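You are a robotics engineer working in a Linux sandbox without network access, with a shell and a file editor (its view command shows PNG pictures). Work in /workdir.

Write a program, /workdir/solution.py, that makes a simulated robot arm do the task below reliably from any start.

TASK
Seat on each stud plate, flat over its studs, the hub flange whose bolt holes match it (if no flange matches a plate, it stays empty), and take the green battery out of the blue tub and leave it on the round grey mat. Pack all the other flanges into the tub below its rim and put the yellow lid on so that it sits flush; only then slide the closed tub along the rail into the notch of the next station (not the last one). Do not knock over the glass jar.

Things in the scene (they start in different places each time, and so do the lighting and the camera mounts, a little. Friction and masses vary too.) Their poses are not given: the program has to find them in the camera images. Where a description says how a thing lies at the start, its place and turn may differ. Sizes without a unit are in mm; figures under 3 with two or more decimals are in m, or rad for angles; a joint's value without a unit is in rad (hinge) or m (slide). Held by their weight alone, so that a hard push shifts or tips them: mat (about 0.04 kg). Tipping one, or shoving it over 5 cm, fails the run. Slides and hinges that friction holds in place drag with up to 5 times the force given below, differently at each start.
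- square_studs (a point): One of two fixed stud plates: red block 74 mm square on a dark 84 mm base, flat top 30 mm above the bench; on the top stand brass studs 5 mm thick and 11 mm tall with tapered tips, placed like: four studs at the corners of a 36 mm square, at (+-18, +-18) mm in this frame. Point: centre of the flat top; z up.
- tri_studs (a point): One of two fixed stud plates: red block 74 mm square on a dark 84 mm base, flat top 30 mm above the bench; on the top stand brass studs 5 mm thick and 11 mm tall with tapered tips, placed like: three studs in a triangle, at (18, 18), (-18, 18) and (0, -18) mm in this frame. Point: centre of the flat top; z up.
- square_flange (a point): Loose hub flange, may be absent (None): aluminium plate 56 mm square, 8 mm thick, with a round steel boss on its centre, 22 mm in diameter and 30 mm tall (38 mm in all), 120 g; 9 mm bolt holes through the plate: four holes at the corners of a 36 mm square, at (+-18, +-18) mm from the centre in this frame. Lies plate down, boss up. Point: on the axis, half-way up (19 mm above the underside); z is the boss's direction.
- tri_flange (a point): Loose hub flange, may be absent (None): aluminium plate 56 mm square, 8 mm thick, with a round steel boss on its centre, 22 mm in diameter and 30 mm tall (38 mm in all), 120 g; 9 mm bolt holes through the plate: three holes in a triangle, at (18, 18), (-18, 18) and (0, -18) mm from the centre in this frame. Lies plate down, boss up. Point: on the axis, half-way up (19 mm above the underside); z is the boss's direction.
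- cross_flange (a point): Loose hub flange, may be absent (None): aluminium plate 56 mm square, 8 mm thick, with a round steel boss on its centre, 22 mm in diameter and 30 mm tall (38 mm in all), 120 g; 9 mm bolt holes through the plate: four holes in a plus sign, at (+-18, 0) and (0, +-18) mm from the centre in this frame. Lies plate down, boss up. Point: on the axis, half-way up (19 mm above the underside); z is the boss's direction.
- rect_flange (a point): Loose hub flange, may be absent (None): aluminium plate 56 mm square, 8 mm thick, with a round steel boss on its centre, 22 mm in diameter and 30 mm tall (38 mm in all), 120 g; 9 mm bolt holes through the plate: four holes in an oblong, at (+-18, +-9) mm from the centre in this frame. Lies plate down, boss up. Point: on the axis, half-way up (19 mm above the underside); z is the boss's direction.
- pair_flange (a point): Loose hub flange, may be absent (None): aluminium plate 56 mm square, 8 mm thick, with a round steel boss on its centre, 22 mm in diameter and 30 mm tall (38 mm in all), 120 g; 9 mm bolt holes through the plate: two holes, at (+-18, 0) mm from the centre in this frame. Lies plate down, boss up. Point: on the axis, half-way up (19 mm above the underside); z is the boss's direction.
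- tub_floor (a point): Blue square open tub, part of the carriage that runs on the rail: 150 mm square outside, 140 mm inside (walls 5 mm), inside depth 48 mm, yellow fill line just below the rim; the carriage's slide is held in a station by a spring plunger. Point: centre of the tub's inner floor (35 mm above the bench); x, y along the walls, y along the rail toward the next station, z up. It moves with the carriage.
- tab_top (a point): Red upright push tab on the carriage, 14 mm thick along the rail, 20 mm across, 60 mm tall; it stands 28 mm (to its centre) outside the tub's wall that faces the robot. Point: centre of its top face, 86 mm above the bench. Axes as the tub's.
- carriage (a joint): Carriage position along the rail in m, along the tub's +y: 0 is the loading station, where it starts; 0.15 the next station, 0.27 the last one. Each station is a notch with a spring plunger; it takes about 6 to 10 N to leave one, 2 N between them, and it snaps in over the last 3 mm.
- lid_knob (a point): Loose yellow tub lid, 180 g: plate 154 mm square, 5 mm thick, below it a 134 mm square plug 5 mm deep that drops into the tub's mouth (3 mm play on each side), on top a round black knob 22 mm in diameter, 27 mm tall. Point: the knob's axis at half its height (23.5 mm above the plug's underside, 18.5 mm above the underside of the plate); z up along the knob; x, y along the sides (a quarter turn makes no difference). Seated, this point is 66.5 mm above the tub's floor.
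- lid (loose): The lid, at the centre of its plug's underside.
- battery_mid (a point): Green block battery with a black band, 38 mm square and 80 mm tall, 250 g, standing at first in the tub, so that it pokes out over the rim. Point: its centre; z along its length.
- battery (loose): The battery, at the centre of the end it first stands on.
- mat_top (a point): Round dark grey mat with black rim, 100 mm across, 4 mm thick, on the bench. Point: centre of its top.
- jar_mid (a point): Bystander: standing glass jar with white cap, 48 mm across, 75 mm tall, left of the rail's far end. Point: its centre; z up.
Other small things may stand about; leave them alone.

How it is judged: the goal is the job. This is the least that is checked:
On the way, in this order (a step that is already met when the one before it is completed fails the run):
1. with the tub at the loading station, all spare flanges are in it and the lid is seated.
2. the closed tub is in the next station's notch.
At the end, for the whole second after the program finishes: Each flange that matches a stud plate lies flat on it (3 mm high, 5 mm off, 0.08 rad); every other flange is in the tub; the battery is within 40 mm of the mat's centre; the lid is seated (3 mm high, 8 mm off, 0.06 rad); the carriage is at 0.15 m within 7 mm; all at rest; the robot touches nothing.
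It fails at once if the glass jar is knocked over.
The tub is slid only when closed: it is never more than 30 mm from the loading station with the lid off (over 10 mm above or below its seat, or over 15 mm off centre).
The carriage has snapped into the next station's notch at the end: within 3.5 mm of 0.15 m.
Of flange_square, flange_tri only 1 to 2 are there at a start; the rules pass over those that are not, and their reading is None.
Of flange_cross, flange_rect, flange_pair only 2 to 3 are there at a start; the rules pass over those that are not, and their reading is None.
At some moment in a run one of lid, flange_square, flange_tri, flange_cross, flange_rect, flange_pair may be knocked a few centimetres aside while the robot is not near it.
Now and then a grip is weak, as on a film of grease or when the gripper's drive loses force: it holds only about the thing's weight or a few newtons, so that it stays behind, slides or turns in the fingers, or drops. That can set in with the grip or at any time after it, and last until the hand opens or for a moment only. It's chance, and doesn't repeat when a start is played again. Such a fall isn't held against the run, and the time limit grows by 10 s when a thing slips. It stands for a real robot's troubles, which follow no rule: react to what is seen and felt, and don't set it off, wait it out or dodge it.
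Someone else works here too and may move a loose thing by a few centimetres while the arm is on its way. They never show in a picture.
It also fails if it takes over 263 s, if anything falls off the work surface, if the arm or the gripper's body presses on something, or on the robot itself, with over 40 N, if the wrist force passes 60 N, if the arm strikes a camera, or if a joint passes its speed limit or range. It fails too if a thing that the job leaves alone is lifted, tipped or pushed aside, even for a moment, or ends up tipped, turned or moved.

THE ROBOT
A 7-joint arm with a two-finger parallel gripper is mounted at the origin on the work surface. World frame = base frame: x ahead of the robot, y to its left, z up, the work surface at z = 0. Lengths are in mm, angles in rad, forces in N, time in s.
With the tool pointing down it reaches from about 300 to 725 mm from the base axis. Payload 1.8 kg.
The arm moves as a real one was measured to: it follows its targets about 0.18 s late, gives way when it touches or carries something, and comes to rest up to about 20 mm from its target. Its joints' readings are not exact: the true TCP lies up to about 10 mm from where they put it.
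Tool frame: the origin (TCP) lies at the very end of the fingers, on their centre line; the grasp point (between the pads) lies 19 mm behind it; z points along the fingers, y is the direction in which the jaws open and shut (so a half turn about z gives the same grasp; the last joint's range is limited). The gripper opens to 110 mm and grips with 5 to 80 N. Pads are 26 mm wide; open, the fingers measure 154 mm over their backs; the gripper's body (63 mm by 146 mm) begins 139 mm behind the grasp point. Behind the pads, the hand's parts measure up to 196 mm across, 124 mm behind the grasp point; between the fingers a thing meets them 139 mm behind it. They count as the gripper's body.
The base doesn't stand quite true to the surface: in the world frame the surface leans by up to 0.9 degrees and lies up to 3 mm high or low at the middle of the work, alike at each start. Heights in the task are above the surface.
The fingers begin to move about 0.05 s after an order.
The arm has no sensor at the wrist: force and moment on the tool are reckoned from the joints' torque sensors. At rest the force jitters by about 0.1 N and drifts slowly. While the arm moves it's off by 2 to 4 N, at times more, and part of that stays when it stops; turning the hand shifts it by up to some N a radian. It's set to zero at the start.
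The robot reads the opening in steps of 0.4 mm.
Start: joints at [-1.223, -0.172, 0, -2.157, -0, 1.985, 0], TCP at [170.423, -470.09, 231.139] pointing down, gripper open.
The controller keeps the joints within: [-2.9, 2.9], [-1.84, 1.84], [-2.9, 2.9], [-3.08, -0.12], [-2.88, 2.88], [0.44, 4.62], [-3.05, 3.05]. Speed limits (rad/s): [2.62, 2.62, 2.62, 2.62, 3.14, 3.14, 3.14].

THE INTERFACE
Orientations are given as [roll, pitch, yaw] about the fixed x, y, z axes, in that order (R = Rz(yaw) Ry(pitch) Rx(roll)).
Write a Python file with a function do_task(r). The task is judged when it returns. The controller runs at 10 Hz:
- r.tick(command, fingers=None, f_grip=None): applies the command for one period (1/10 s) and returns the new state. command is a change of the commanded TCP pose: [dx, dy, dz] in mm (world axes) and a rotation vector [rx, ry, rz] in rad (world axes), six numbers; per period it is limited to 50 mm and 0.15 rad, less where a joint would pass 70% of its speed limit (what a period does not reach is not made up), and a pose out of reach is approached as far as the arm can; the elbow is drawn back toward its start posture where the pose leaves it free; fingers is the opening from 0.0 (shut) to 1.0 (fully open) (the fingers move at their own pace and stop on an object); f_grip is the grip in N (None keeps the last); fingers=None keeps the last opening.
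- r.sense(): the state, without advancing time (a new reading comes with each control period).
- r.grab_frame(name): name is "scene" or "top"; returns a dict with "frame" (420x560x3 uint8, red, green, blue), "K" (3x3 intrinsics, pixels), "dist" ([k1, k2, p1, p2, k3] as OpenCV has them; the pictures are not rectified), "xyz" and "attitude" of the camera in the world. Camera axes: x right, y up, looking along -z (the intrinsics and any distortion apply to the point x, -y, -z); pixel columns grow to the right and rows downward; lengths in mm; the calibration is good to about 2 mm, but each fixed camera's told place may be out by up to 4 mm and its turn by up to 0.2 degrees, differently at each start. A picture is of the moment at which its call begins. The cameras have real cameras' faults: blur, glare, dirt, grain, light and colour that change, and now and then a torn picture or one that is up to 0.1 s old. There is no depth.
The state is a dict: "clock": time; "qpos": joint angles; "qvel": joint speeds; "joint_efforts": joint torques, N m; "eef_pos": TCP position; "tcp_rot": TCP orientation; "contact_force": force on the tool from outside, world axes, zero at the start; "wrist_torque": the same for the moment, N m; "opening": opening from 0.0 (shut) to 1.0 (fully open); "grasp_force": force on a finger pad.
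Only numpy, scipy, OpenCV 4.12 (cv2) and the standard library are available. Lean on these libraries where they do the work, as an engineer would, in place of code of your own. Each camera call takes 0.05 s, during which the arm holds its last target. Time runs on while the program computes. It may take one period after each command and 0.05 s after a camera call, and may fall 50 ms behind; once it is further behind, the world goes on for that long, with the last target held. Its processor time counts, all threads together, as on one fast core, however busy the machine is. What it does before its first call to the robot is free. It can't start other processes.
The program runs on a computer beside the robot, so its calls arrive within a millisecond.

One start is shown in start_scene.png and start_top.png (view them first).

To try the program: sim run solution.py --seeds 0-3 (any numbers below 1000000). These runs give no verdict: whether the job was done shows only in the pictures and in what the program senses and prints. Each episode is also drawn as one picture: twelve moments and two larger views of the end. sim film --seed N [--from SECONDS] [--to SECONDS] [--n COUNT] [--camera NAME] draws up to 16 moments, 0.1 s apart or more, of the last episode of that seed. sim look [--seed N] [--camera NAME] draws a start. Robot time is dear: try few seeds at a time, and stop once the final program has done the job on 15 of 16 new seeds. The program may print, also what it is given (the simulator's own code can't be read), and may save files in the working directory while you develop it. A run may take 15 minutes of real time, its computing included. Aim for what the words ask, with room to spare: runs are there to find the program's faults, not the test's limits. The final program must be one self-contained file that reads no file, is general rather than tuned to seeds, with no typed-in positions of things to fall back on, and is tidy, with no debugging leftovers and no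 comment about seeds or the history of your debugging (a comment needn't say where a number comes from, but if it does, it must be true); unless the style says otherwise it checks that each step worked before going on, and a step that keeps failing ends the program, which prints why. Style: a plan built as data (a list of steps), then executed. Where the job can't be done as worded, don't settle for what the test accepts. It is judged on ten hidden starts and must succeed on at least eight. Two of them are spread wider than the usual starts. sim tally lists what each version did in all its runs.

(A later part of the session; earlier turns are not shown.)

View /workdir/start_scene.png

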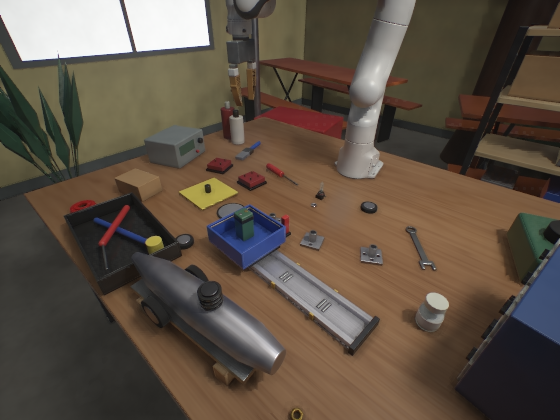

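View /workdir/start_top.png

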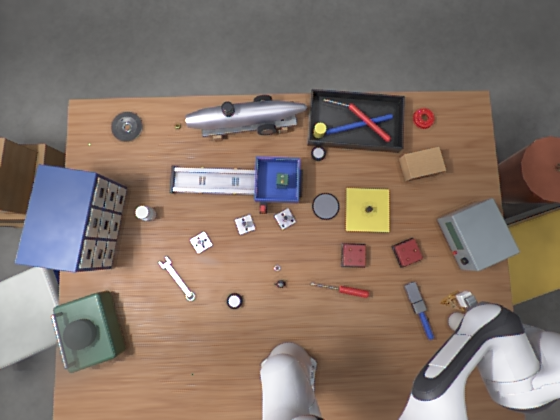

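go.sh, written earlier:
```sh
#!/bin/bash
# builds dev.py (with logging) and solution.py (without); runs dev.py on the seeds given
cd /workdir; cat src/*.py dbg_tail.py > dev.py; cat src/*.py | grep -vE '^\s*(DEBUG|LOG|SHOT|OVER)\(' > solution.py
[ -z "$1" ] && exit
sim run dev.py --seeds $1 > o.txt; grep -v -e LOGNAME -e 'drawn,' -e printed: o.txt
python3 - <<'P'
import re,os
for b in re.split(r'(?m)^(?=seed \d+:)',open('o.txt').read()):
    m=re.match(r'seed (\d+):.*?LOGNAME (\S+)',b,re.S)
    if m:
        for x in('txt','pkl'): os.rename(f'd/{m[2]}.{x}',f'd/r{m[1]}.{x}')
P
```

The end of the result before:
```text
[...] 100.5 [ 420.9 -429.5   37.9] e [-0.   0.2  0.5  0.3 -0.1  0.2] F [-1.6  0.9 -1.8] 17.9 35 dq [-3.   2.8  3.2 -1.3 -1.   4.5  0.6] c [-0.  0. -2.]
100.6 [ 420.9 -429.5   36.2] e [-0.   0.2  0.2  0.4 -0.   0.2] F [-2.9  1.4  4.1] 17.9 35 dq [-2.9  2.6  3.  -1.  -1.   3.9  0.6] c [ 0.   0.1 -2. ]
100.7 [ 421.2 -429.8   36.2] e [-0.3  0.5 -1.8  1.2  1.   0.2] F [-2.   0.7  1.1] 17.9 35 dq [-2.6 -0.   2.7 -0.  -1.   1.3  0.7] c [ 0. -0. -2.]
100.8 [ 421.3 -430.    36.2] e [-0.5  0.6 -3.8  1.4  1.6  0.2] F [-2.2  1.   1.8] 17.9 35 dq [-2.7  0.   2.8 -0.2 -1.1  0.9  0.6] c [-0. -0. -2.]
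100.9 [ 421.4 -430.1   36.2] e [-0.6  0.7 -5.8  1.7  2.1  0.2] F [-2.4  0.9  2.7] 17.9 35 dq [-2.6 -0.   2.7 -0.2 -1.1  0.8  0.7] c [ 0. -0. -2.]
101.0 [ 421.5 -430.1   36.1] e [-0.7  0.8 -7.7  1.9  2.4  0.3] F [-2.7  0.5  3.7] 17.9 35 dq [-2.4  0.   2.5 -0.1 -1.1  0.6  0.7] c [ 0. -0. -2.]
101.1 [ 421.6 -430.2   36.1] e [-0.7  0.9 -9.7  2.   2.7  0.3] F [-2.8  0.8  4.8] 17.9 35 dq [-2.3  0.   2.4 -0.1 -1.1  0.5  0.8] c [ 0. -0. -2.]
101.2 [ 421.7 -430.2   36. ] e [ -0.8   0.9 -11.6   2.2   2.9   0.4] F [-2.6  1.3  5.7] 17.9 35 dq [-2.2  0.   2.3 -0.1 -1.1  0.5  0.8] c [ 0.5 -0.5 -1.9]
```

```bash
cd /workdir; python3 - <<'E'
from ed import Ed
e=Ed('src/c_arm.py')
e.rep("    def move_fingers",'''    def drag(self, direction, distance, rest):
        """Drag a gripped slide along; returns the force that keeps it moving."""
        start, forces = self.target, []
        firm = np.vstack([np.r_[direction, 0, 0, 0], FREE[2:]])
        for u in np.r_[ease(0.5 + distance / 55), 1, 1]:
            self.step(Pose(start.pos + direction * distance * u, start.rot), firm)
            forces.append((rest - self.force) @ direction)
            if np.linalg.norm(self.force - rest) > 40:
                break
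        return float(np.median(forces))

    def nudge(self, direction, stroke, lean, rest):
        """A brief push on top of a steady lean (in N), taken back before the arm gains speed."""
        along = np.r_[direction, 0, 0, 0]
        self.send(along * np.clip(2 * (lean - (rest - self.force) @ direction), -25, 25))
        for share in (1, 0, -1, 0, 0, 0):
            self.send(along * stroke * share)
            DEBUG('     ', self.pose.pos, self.force - rest)

    def move_fingers''')
e.rep("        for _ in range(6):\n            self.send(np.r_[np.clip(0.6","        for _ in range(5):\n            self.send(np.r_[np.clip(0.6")
e=Ed('src/d_task.py')
e.rep("""        rail, distance = world.tub.rot[:, 1], STATION - world.travel
""","""        if abs(world.travel) < 3:
            world.loading_station = world.tub  # Measure from the closed tub, which looks different.
""")
e.between("        start, rest = arm.target","    def at_next",'''        rail, start, rest = world.tub.rot[:, 1], arm.pose.pos, arm.force
        self.push_into_notch(start + rail * (STATION - world.travel), rail, rest)
        arm.give_way(rest)
        world.shift_tub(rail * ((arm.pose.pos - start) @ rail))
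        DEBUG('  slid', (arm.pose.pos - start) @ rail, arm.force - rest)
        arm.let_go()

    def push_into_notch(self, goal, rail, rest):
        """Drag the carriage to near the notch, then nudge it over the ridge in front of it.

        A steady push would wind the soft arm up at the ridge and fling the carriage past the notch.
        """
        arm = self.arm
        gap = (goal - arm.pose.pos) @ rail
        if abs(gap) > 35:
            self.rail_drag = arm.drag(rail * np.sign(gap), abs(gap) - 17, rest)
        stroke, lean = 8.0, 0.7 * self.rail_drag
        for _ in range(24):
            before = arm.pose.pos
            gap = (goal - before) @ rail
            if abs(gap) < 1.5 or np.linalg.norm(arm.force - rest) > 25:
                break
            DEBUG('  nudge', gap, stroke, lean)
            arm.nudge(rail * np.sign(gap), stroke, lean, rest)
            if apart(arm.pose.pos, before) > 3:
                stroke, lean = 8.0, 0.7 * self.rail_drag
            elif stroke < 45:
                stroke += 5
            else:
                lean += 2

''')
e.rep("        self.cameras = {}\n","        self.cameras = {}\n        self.rail_drag = 2.0\n")
e.rep("""        corners = world.tub.local(""","""        if world.under_lid(flange):
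            return True
        corners = world.tub.local(""")
e=Ed('src/b_world.py')
e.rep("    def covers(self",'''    def under_lid(self, thing):
        return self.over_tub(thing.pos) and self.over_tub(self.loose["lid"].pos, 130)

    def covers(self''')
e.rep('lid, lost = self.loose["lid"], []','lost = []');e.rep("self.over_tub(expected.pos) and self.over_tub(lid.pos, 130)","self.under_lid(expected)")
e.between("        rail = [np.r_[self.tub.rot","    def shift_tub",'''        rail, lid = np.r_[self.tub.rot[:, 1], 0, 0, 0], self.loose["lid"]
        shifts = [0.0] + [self.tub.local(lid.pos)[1]] * int(self.over_tub(lid.pos))
        return best_of([fit(self.tub.moved(rail * shift), self.views[1:], [rail],
                            list(self.loose.values()), rounds=14, margin=5)
                        for shift in shifts], "tub")[0]

''')
E
./go.sh; cat > slide_tail.py <<'E'
def do_task(r):
    c=Workcell(r);c.slide_tub();c.arm.line(c.arm.target.pos+60*UP);c.world.views=[None,c.view('scene',3)];c.world.tub=c.world.find_tub();print(c.world.travel)
E
sed 's/src\/\*.py dbg_tail/src\/*.py slide_tail.py dbg_tail/' go.sh > gs.sh; bash gs.sh 3-6; grep -A75 grip d/r3.txt; grep -h -e nudge -e slid d/r[456].txt
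```

```text
seed 3: ran (20.73 s, 1.93 s of it while the program computed)
  peaks (forces smoothed over 0.04 s; joint_speed as a share of its limit): {'wrist_N': 17.79, 'joint_speed': 0.18}; upsets: ['flange_cross was moved 25 mm at 3.9 s']
    147.36280439541875
seed 4: ran (21.75 s, 1.85 s of it while the program computed)
  peaks (forces smoothed over 0.04 s; joint_speed as a share of its limit): {'wrist_N': 14.74, 'joint_speed': 0.19}
    149.559957880461
seed 5: ran (19.86 s, 1.56 s of it while the program computed)
  peaks (forces smoothed over 0.04 s; joint_speed as a share of its limit): {'wrist_N': 15.59, 'joint_speed': 0.18}
    149.23566252977082
seed 6: ran (22.28 s, 1.88 s of it while the program computed)
  peaks (forces smoothed over 0.04 s; joint_speed as a share of its limit): {'wrist_N': 15.16, 'joint_speed': 0.18}; upsets: ['lid knocked at 19.1 s']
    150.62973938199636
4 run
   8.3   grip 11.56 49.91
  11.5   nudge 17.77 8.00 6.09
  11.7       [574.2 216.   64.4] [-3.6 -7.7  3.5]
  11.8       [574.2 216.3  64.4] [-2.9 -9.2  2.3]
  11.9       [574.2 217.4  64.4] [-2.3 -8.2  2.4]
  12.0       [574.2 217.5  64.4] [-2.1 -6.3  2.5]
  12.1       [574.2 217.6  64.4] [-2.6 -6.2  2.8]
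  12.2       [574.2 217.6  64.4] [-2.7 -6.3  3.1]
  12.2   nudge 16.19 13.00 6.09
  12.4       [574.2 217.7  64.4] [-3.3 -7.4  3.9]
  12.5       [574.2 218.5  64.4] [-2.4 -9.   1.8]
  12.6       [574.1 220.8  64.4] [ -1.1 -12.2   4.5]
  12.7       [574.2 220.4  64.4] [-3.7 -5.7  3.7]
  12.8       [574.2 220.4  64.4] [-4.1 -5.5  4.2]
  12.9       [574.2 220.4  64.4] [-4.1 -5.3  4.3]
  12.9   nudge 13.34 18.00 6.09
  13.1       [574.1 220.6  64.4] [-3.7 -7.1  4.4]
  13.2       [574.1 220.9  64.4] [ -2.2 -12.6   3.2]
  13.3       [574.1 220.8  64.4] [ -2.9 -11.5   3.8]
  13.4       [574.2 220.4  64.4] [-4.3 -6.7  3.6]
  13.5       [574.2 220.4  64.4] [-4.4 -6.5  4. ]
  13.6       [574.2 220.4  64.4] [-4.5 -6.3  3.7]
  13.6   nudge 13.32 23.00 6.09
  13.8       [574.2 220.5  64.4] [-4.3 -7.3  3.9]
  13.9       [574.1 221.   64.5] [ -2.1 -13.9   3.4]
  14.0       [574.1 220.8  64.4] [ -2.9 -12.6   4.2]
  14.1       [574.2 220.4  64.4] [-5.1 -6.3  4.1]
  14.2       [574.2 220.4  64.4] [-5.3 -6.2  4.5]
  14.3       [574.2 220.4  64.4] [-5.1 -6.3  4.4]
  14.3   nudge 13.34 28.00 6.09
  14.5       [574.2 220.5  64.4] [-4.8 -7.1  4.3]
  14.6       [574.  221.1  64.5] [ -3.1 -15.1   3.8]
  14.7       [574.1 220.9  64.4] [ -3.7 -13.9   4.3]
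  14.8       [574.2 220.4  64.4] [-6.6 -7.   4.3]
  14.9       [574.2 220.4  64.4] [-6.4 -6.7  4.4]
  15.0       [574.2 220.4  64.4] [-6.3 -6.8  4.4]
  15.0   nudge 13.35 33.00 6.09
  15.2       [574.2 220.5  64.4] [-6.  -7.2  4.4]
  15.3       [574.  221.1  64.5] [ -3.3 -16.7   4.1]
  15.4       [574.  220.9  64.4] [ -3.4 -15.6   5.3]
  15.5       [574.2 220.3  64.4] [-6.2 -7.5  5.3]
  15.6       [574.2 220.4  64.4] [-6.  -7.1  5.1]
  15.7       [574.2 220.4  64.4] [-5.8 -7.2  5.3]
  15.7   nudge 13.38 38.00 6.09
  15.9       [574.2 220.4  64.4] [-5.8 -7.4  5.5]
  16.0       [574.  221.2  64.5] [ -2.5 -18.7   5.1]
  16.1       [574.  221.8  64.4] [ -2.9 -15.5   4.2]
  16.2       [574.1 221.5  64.4] [-5.  -7.2  4.6]
  16.3       [574.1 221.6  64.4] [-5.4 -6.4  5.6]
  16.4       [574.1 221.6  64.4] [-5.3 -6.6  5.4]
  16.4   nudge 12.17 43.00 6.09
  16.6       [574.  221.7  64.4] [-5.3 -7.2  5.3]
  16.7       [573.9 222.9  64.5] [ -3.4 -17.2   3.9]
  16.8       [573.8 228.6  64.5] [ -2.3 -10.1   3.5]
  16.9       [573.8 231.9  64.5] [-2.2 -2.   1.7]
  17.0       [573.8 232.   64.5] [-2.8  0.   1.3]
  17.1       [573.8 232.   64.5] [-2.3  0.1  1.2]
  17.1   nudge 1.72 8.00 6.09
  17.3       [573.7 232.3  64.5] [-0.8 -4.   1.6]
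  17.4       [573.6 232.5  64.4] [ 0.  -6.1  1.9]
  17.5       [573.6 232.6  64.4] [-0.1 -6.2  2.1]
  17.6       [573.6 232.4  64.4] [-0.7 -4.5  2.1]
  17.7       [573.6 232.4  64.4] [-0.6 -4.4  2.2]
  17.8       [573.6 232.4  64.4] [-0.6 -4.4  2.1]
  18.3   slid 148.47 [-1.6 -1.8  2.3]
147.36280439541875
  12.5   nudge 17.08 8.00 3.91
  13.2   nudge 13.85 8.00 3.91
  13.9   nudge 13.83 13.00 3.91
  14.6   nudge 13.80 18.00 3.91
  15.3   nudge 13.79 23.00 3.91
  16.0   nudge 13.84 28.00 3.91
  16.7   nudge 13.91 33.00 3.91
  17.4   nudge 14.01 38.00 3.91
  18.1   nudge 13.07 43.00 3.91
  19.3   slid 150.35 [-0.4  1.3 -0.3]
  11.3   nudge 17.11 8.00 5.01
  12.0   nudge 14.75 13.00 5.01
  12.7   nudge 13.49 18.00 5.01
  13.4   nudge 13.53 23.00 5.01
  14.1   nudge 13.57 28.00 5.01
  14.8   nudge 13.57 33.00 5.01
  15.5   nudge 11.98 38.00 5.01
  16.2   nudge -2.06 8.00 5.01
  17.4   slid 151.11 [1.1 0.7 0.5]
  11.6   nudge 17.82 8.00 5.89
  12.3   nudge 16.52 13.00 5.89
  13.0   nudge 13.13 8.00 5.89
  13.7   nudge 13.06 13.00 5.89
  14.4   nudge 13.07 18.00 5.89
  15.1   nudge 13.01 23.00 5.89
  15.8   nudge 13.00 28.00 5.89
  16.5   nudge 12.99 33.00 5.89
  17.2   nudge 13.01 38.00 5.89
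  17.9   nudge 10.91 43.00 5.89
  18.6   nudge -2.61 8.00 5.89
  19.8   slid 151.55 [ 1.6  1.7 -1.7]
```

```bash
cd /workdir; python3 - <<'E'
from ed import Ed
e=Ed('src/d_task.py')
e.rep("""            if abs(gap) < 1.5 or np""","""            held_by_notch = abs(gap) < 2.5 and stroke > 15
            if abs(gap) < 0.5 or held_by_notch or np""")
e.rep("stroke < 45:\n                stroke += 5","stroke < 42:\n                stroke += 6")
E
./go.sh 9-12; grep -h -e INSERT -e 'obs held \[.* .* .*\]' -e closed -e travel -e slid -e 'moved?' d/r{9,10,11,12}.txt | grep -v '0. 0. 0.'
```

```text
seed 9: ran (131.14 s, 6.29 s of it while the program computed)
  peaks (forces smoothed over 0.04 s; joint_speed as a share of its limit): {'wrist_N': 13.81, 'joint_speed': 0.39}; upsets: ['flange_rect was moved 22 mm at 7.2 s', 'flange_pair knocked at 51.4 s']
      2.2 s: put the battery on the mat
     18.0 s: pack the rect flange
     34.4 s: pack the pair flange
     54.6 s: seat the tri flange
     72.9 s: seat the square flange
     90.8 s: put the lid on
    106.7 s: slide the tub
    129.8 s: done, and every step checked
seed 10: ran (151.63 s, 6.18 s of it while the program computed)
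  peaks (forces smoothed over 0.04 s; joint_speed as a share of its limit): {'wrist_N': 17.05, 'joint_speed': 0.46}; upsets: ['flange_tri knocked at 15.7 s']
      2.3 s: put the battery on the mat
     18.2 s: pack the cross flange
     36.3 s: pack the rect flange
     55.2 s: pack the pair flange
     73.0 s: seat the square flange
     91.0 s: seat the tri flange
    110.1 s: put the lid on
    126.6 s: slide the tub
    150.3 s: done, and every step checked
seed 11: ran (146.93 s, 9.33 s of it while the program computed)
  peaks (forces smoothed over 0.04 s; joint_speed as a share of its limit): {'wrist_N': 13.7, 'joint_speed': 0.38}; upsets: ['flange_cross knocked at 25.7 s']
      2.1 s: put the battery on the mat
     17.6 s: pack the rect flange
             looking again: cannot find the battery
     37.5 s: pack the cross flange
     54.5 s: seat the square flange
     71.5 s: seat the tri flange
     92.8 s: put the lid on
             failed: it slipped out of the fingers
             looking again: cannot find the battery
    104.8 s: put the lid on
             looking again: cannot find the battery
             looking again: cannot find the battery
    124.1 s: slide the tub
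    145.6 s: done, and every step checked
seed 12: ran (196.08 s, 8.93 s of it while the program computed)
  peaks (forces smoothed over 0.04 s; joint_speed as a share of its limit): {'wrist_N': 16.43, 'joint_speed': 0.39}; upsets: ['flange_square knocked at 14.6 s']
      2.2 s: put the battery on the mat
     18.7 s: pack the pair flange
             failed: it slipped out of the fingers
     31.0 s: pack the pair flange
     48.5 s: pack the cross flange
     68.0 s: pack the rect flange
             failed: it slipped out of the fingers
     81.5 s: pack the rect flange
    101.4 s: seat the tri flange
    120.6 s: seat the tri flange
    135.8 s: seat the square flange
    154.1 s: put the lid on
    170.3 s: slide the tub
    194.7 s: done, and every step checked
4 run
   5.8   moved? 0.81 0.76 0.29
  21.7   moved? 0.94 0.93 0.31
  27.1   obs held [-0.  -0.6  3.2] 1.25
  39.4   moved? 0.92 0.92 0.09
  46.2   obs held [ 1.9 -1.7  3.6] 1.84
  65.7   obs held [ -0.6   0.4 -10.6] 2.60
  68.8   INSERT 0 0 -0.64
  77.5   moved? 0.89 0.89 0.18
  85.0   obs held [ 0.4  1.  -0.4] 0.79
  87.8   INSERT 0 0 -1.26
  90.8   closed? [ -55.6 -243.     0. ] 0.47 0.00
  93.9   moved? 0.97 0.96 0.08
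 100.1   obs held [ 1.7 -0.8 -0.1] 1.49
 102.4   INSERT 0 0 -0.19
 106.7   closed? [-0.4  0.6 78. ] -0.00 0.00
 106.7   travel -1.04
106.7 s: slide the tub
 110.3   moved? 0.92 0.91 0.11
 124.9   slid 149.71 [-0.5  0.3  0.8]
 129.8   closed? [-0.5  0.2 78. ] -0.00 0.00
 129.8   travel 149.51
   6.2   moved? 0.87 0.87 0.37
  27.8   obs held [-1.  -0.8  4.6] 1.95
  40.9   moved? 0.76 0.76 0.04
  47.6   obs held [ 3.5 -3.1  1.2] 2.41
  59.1   moved? 0.92 0.92 0.07
  65.2   obs held [0.7 0.  3.8] 1.51
  77.0   moved? 0.94 0.94 0.14
  84.5   obs held [ 1.4 -1.  -0.5] 0.94
  87.7   INSERT 0 0 -1.87
  95.7   moved? 0.93 0.93 0.05
 104.2   obs held [ 1.5 -2.4  0.6] 1.73
 107.0   INSERT 0 0 -1.56
 110.1   closed? [ -62.  -250.3    0. ] 0.75 0.00
 113.2   moved? 0.99 0.99 0.12
 119.4   obs held [ 0.8 -1.5  0.1] 1.40
 122.1   INSERT 0 0 0.37
 126.6   closed? [-0.6 -0.3 78. ] 0.01 0.00
 126.6   travel -0.65
126.6 s: slide the tub
 130.4   moved? 0.95 0.95 1.09
 145.2   slid 150.31 [-0.7 -0.8 -0.5]
 150.3   closed? [-0.5  0.  78. ] 0.01 0.00
 150.3   travel 150.48
   6.0   moved? 0.88 0.87 0.47
  21.8   moved? 0.89 0.89 0.30
  27.8   obs held [ 1.1 -2.   2.1] 1.58
  41.3   moved? 0.84 0.84 0.02
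  47.1   obs held [ 1.4 -1.8  2.7] 1.61
  59.1   moved? 0.86 0.87 0.18
  65.5   obs held [ 0.9 -1.1  1.2] 0.94
  68.1   INSERT 0 0 -0.84
  76.4   moved? 0.88 0.87 0.11
  89.3   INSERT 0 0 -0.78
  92.8   closed? [  44.9 -342.4    0. ] -0.17 0.00
  95.8   moved? 0.99 0.98 1.00
 104.8   closed? [  52.2 -344.6    0. ] -0.17 0.00
 107.9   moved? 0.99 0.98 1.17
 114.7   obs held [-0.1 -0.2  1. ] 0.61
 117.1   INSERT 0 0 -0.22
 124.1   closed? [-0.6  0.1 78. ] -0.00 0.00
 124.1   travel -0.00
124.1 s: slide the tub
 128.0   moved? 0.94 0.94 0.89
 140.6   slid 150.13 [ 0.7  0.  -1.2]
 145.6   closed? [-2.  -0.4 78. ] -0.01 0.00
 145.6   travel 150.69
   6.1   moved? 0.86 0.85 0.69
  23.0   moved? 0.93 0.93 0.02
  35.3   moved? 0.93 0.93 0.07
  40.8   obs held [-0.2 -0.2  2.3] 0.86
  53.6   moved? 0.92 0.92 0.03
  60.9   obs held [ 1.4 -1.6  1.4] 1.32
  72.7   moved? 0.89 0.89 0.05
  86.2   moved? 0.90 0.91 0.06
  93.7   obs held [-0.6 -0.8  0.4] 0.88
 105.1   moved? 0.96 0.96 0.11
 113.5   obs held [-0.8 -1.1 -1. ] 0.90
 116.6   INSERT 0 0 -0.21
 123.1   moved? 0.84 0.84 0.71
 128.6   obs held [-2.1 -1.5  0.4] 1.69
 132.5   INSERT 0 0 -0.43
 140.4   moved? 0.93 0.93 0.11
 148.1   obs held [ 0.6 -1.6  0.1] 1.20
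 151.0   INSERT 0 0 -0.56
 154.1   closed? [   4.3 -244.2    0. ] 0.26 0.00
 157.3   moved? 0.96 0.97 0.63
 163.6   obs held [-1.4 -0.2  0.7] 0.98
 166.0   INSERT 0 0 -0.36
 170.3   closed? [-0.2 -0.2 78. ] -0.00 0.00
 170.3   travel 0.69
170.3 s: slide the tub
 174.0   moved? 0.96 0.96 0.08
 189.7   slid 149.58 [ 0.4 -0.9 -1.5]
 194.7   closed? [ 0.   0.3 78. ] -0.00 0.00
 194.7   travel 149.29
```

```bash
cd /workdir; grep -e batt -e 'held 0' d/r11.txt | head -40; awk '$1>113 && $1<136' d/r12.txt; cat > fin.py <<'E'
# crops of the last survey pictures of each run: plates, mat, tub before the lid, tub at the end
import sys,pickle
def DEBUG(*a): pass
exec(open('src/a_vision.py').read()+open('src/b_world.py').read())
R=[];n=235
for s in sys.argv[1:]:
    L,S,O=pickle.load(open(f'd/r{s}.pkl','rb'));V=[View(Camera.told(f),f['frame']) for _,_,f in S[:2]];W=World(V)
    I=[i for i,x in enumerate(S[:-1]) if x[1]=='top'];row=[]
    tl=[float(l.split()[0]) for l in open(f'd/r{s}.txt') if 's: put the lid' in l];j=max(i for i in I if S[i][0]<(tl[0] if tl else 999))
    P=[p.pos+35*UP for p in W.plates.values()]
    for i,c,p,w in[(I[-1],0,P[0],120),(I[-1],1,P[0],130),(I[-1],0,P[1],120),(I[-1],1,P[1],130),(I[-1],1,W.mat.pos+30*UP,200),(j,0,W.tub.pos+60*UP,200),(I[-1],1,W.tub.point((0,150,60)),260),(I[-1],0,np.array([480,150,0.]),750)]:
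        cam=V[c].camera;u=cam.project(p);k=n/(w*cam.K[0,0]/np.linalg.norm(p-cam.pos))
        row.append(cv2.warpAffine(S[i+c][2]['frame'],np.array([[k,0,n/2-k*u[0]],[0,k,n/2-k*u[1]]]),(n,n),flags=cv2.INTER_CUBIC))
    cv2.putText(row[0],s,(3,20),0,.7,(0,255,0),2);R.append(np.hstack(row))
cv2.imwrite('b.png',np.vstack(R)[...,::-1])
E
python3 fin.py 9 10 11 12; python3 ov.py 11 60 90 1; cp a.png c.png; python3 ov.py 9 60 90 1; python3 -c "
import cv2,numpy as np;cv2.imwrite('a.png',np.vstack([cv2.imread('c.png'),cv2.imread('a.png')]))"
```

View /workdir/b.png

View /workdir/a.png

```text
  2.1 s: put the battery on the mat
  17.5   batt 0.36 0.76
  27.8   held 0.80
  35.4   batt 0.21 0.74
  35.9   batt 1.00 0.40
  35.9   batt 1.00 0.41
  35.9   batt 1.00 0.43
  35.9   batt 1.00 0.46
  35.9   batt 1.00 0.38
  35.9   batt 1.00 0.31
         looking again: cannot find the battery
  36.7   batt 0.72 0.77
  47.1   held 0.78
  54.4   batt 0.54 0.78
  65.5   held 0.54
  71.3   batt 0.52 0.80
  86.3   held 0.11
  92.6   batt 0.89 0.82
 103.2   batt 0.16 0.79
 103.9   batt 1.00 0.37
 103.9   batt 1.00 0.40
 103.9   batt 1.00 0.40
 103.9   batt 1.00 0.45
 103.9   batt 1.00 0.37
 103.9   batt 1.00 0.32
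         looking again: cannot find the battery
 104.6   batt 0.58 0.81
 114.7   held 0.53
 121.3   batt 0.19 0.75
 121.9   batt 1.00 0.40
 121.9   batt 1.00 0.32
 121.9   batt 1.00 0.35
 121.9   batt 1.00 0.46
 121.9   batt 1.00 0.33
 121.9   batt 1.00 0.29
         looking again: cannot find the battery
 122.7   batt 0.21 0.77
 123.3   batt 0.25 0.24
 123.3   batt 1.00 0.32
 123.3   batt 1.00 0.33
 113.4   settle 10 [-0.5 -1.1  0.3 -1.7 -0.1 -0.3]
 113.5   hand 0.74
 113.5   obs hand [0.2 0.3] 0.21
 113.5   held 0.73
 113.5   obs held [-0.8 -1.1 -1. ] 0.90
 114.9   settle 9 [ 0.5 -0.6 -0.5 -0.7 -0.6 -0.2]
 116.5   touch [ 465.4 -440.7   39. ] [ -0.6   0.8 -10.3] 7.87
 116.6   INSERT 0 0 -0.21
 116.6   obs held [0.2] 0.16
 116.6   leave [ 466.1 -438.7   29.9] [ 0.8 -0.6 -0.1 -0.1 -0.2 -0. ]
 119.6   batt 1.00 0.85
 119.8   rest [ 467.4 -436.    30. ] [2.8 3.8 3.3] 0.04 0.75 0.79
 119.8   cand [ 470.3 -432.1   33.3] 0.82 0.28 2.21
 119.8   cand [604.7  80.8  35. ] 0.79 1.75 2.06
 119.8   cand [598.4  17.4  35. ] 0.89 0.58 1.64
 119.9   cand [665.1  77.8  35. ] 1.01 0.66 2.69
 119.9   cand [375.2 329.6   0. ] 1.11 1.56 2.38
 120.0   cand [ 245.5 -424.1    0. ] 0.67 0.08 1.10
 120.1   cand [ 289.1 -399.4    0. ] 0.68 0.12 1.03
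 120.1   cand [ 734.4 -129.4    0. ] 0.42 0.17 0.60
 120.2   cand [234.9 189.6   0. ] 0.60 0.12 0.60
 120.2   cand [ 462.9 -445.1   30. ] 0.80 0.03 1.98
 120.3   cand [233.2 190.    0. ] 0.62 0.15 0.61
 120.4   cand [ 289.1 -399.4    0. ] 0.68 0.12 1.03
 120.4   cand [ 733.8 -128.7    0. ] 0.34 0.12 0.54
 120.5   cand [ 238.6 -433.6    0. ] 0.61 0.14 1.00
 120.6   rest [ 462.7 -444.8   30. ] [ 0.  -0.3 -2.3] 0.10 0.70 0.71
120.6 s: seat the tri flange
 123.0   settle 7 [-0.2 -0.3 -0.7 -2.2  0.7 -0.7]
 123.0   hand 0.82
 123.0   obs hand [2.1 0.8] 1.28
 123.1   moved? 0.84 0.84 0.71
 123.5   settle 3 [ 1.2 -0.2  0.2  0.1 -0.7 -0.1]
 125.4   touch [ 462.3 -445.    38.3] [ 0.4  0.2 -7.8] 5.18
 125.5   obs hand [-0.1] 0.09
 126.3   grip 17.87 34.98
 126.3   obs held [0. 0. 0.] 0.00
 128.5   settle 9 [ 1.2 -0.8 -0.9 -1.6 -1.7  0.1]
 128.6   hand 0.50
 128.6   obs hand [ 1.5 -0.2] 0.93
 128.6   held 0.65
 128.6   obs held [-2.1 -1.5  0.4] 1.69
 130.6   settle 15 [-0.6  0.7  0.   0.9  0.4  0.2]
 132.4   touch [ 465.8 -439.3   38.2] [ -0.5   1.3 -14.1] 7.36
 132.5   INSERT 0 0 -0.43
 132.5   obs held [0.4] 0.47
 132.5   leave [ 466.  -439.2   29.7] [ 0.6 -1.2 -0.3 -0.2 -0.2 -0.1]
 135.5   batt 1.00 0.85
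 135.7   rest [ 465.7 -437.3   30. ] [2.6 3.2 2.4] 0.03 0.72 0.76
 135.7   cand [ 465.7 -437.3   30. ] 0.84 0.18 1.99
 135.7   cand [604.7  80.7  35. ] 0.80 1.74 2.05
 135.7   cand [598.3  17.5  35. ] 0.89 0.57 1.64
 135.8   cand [665.1  77.8  35. ] 1.01 0.66 2.58
 135.8   cand [375.2 329.6   0. ] 1.11 1.57 2.38
135.8 s: seat the square flange
```

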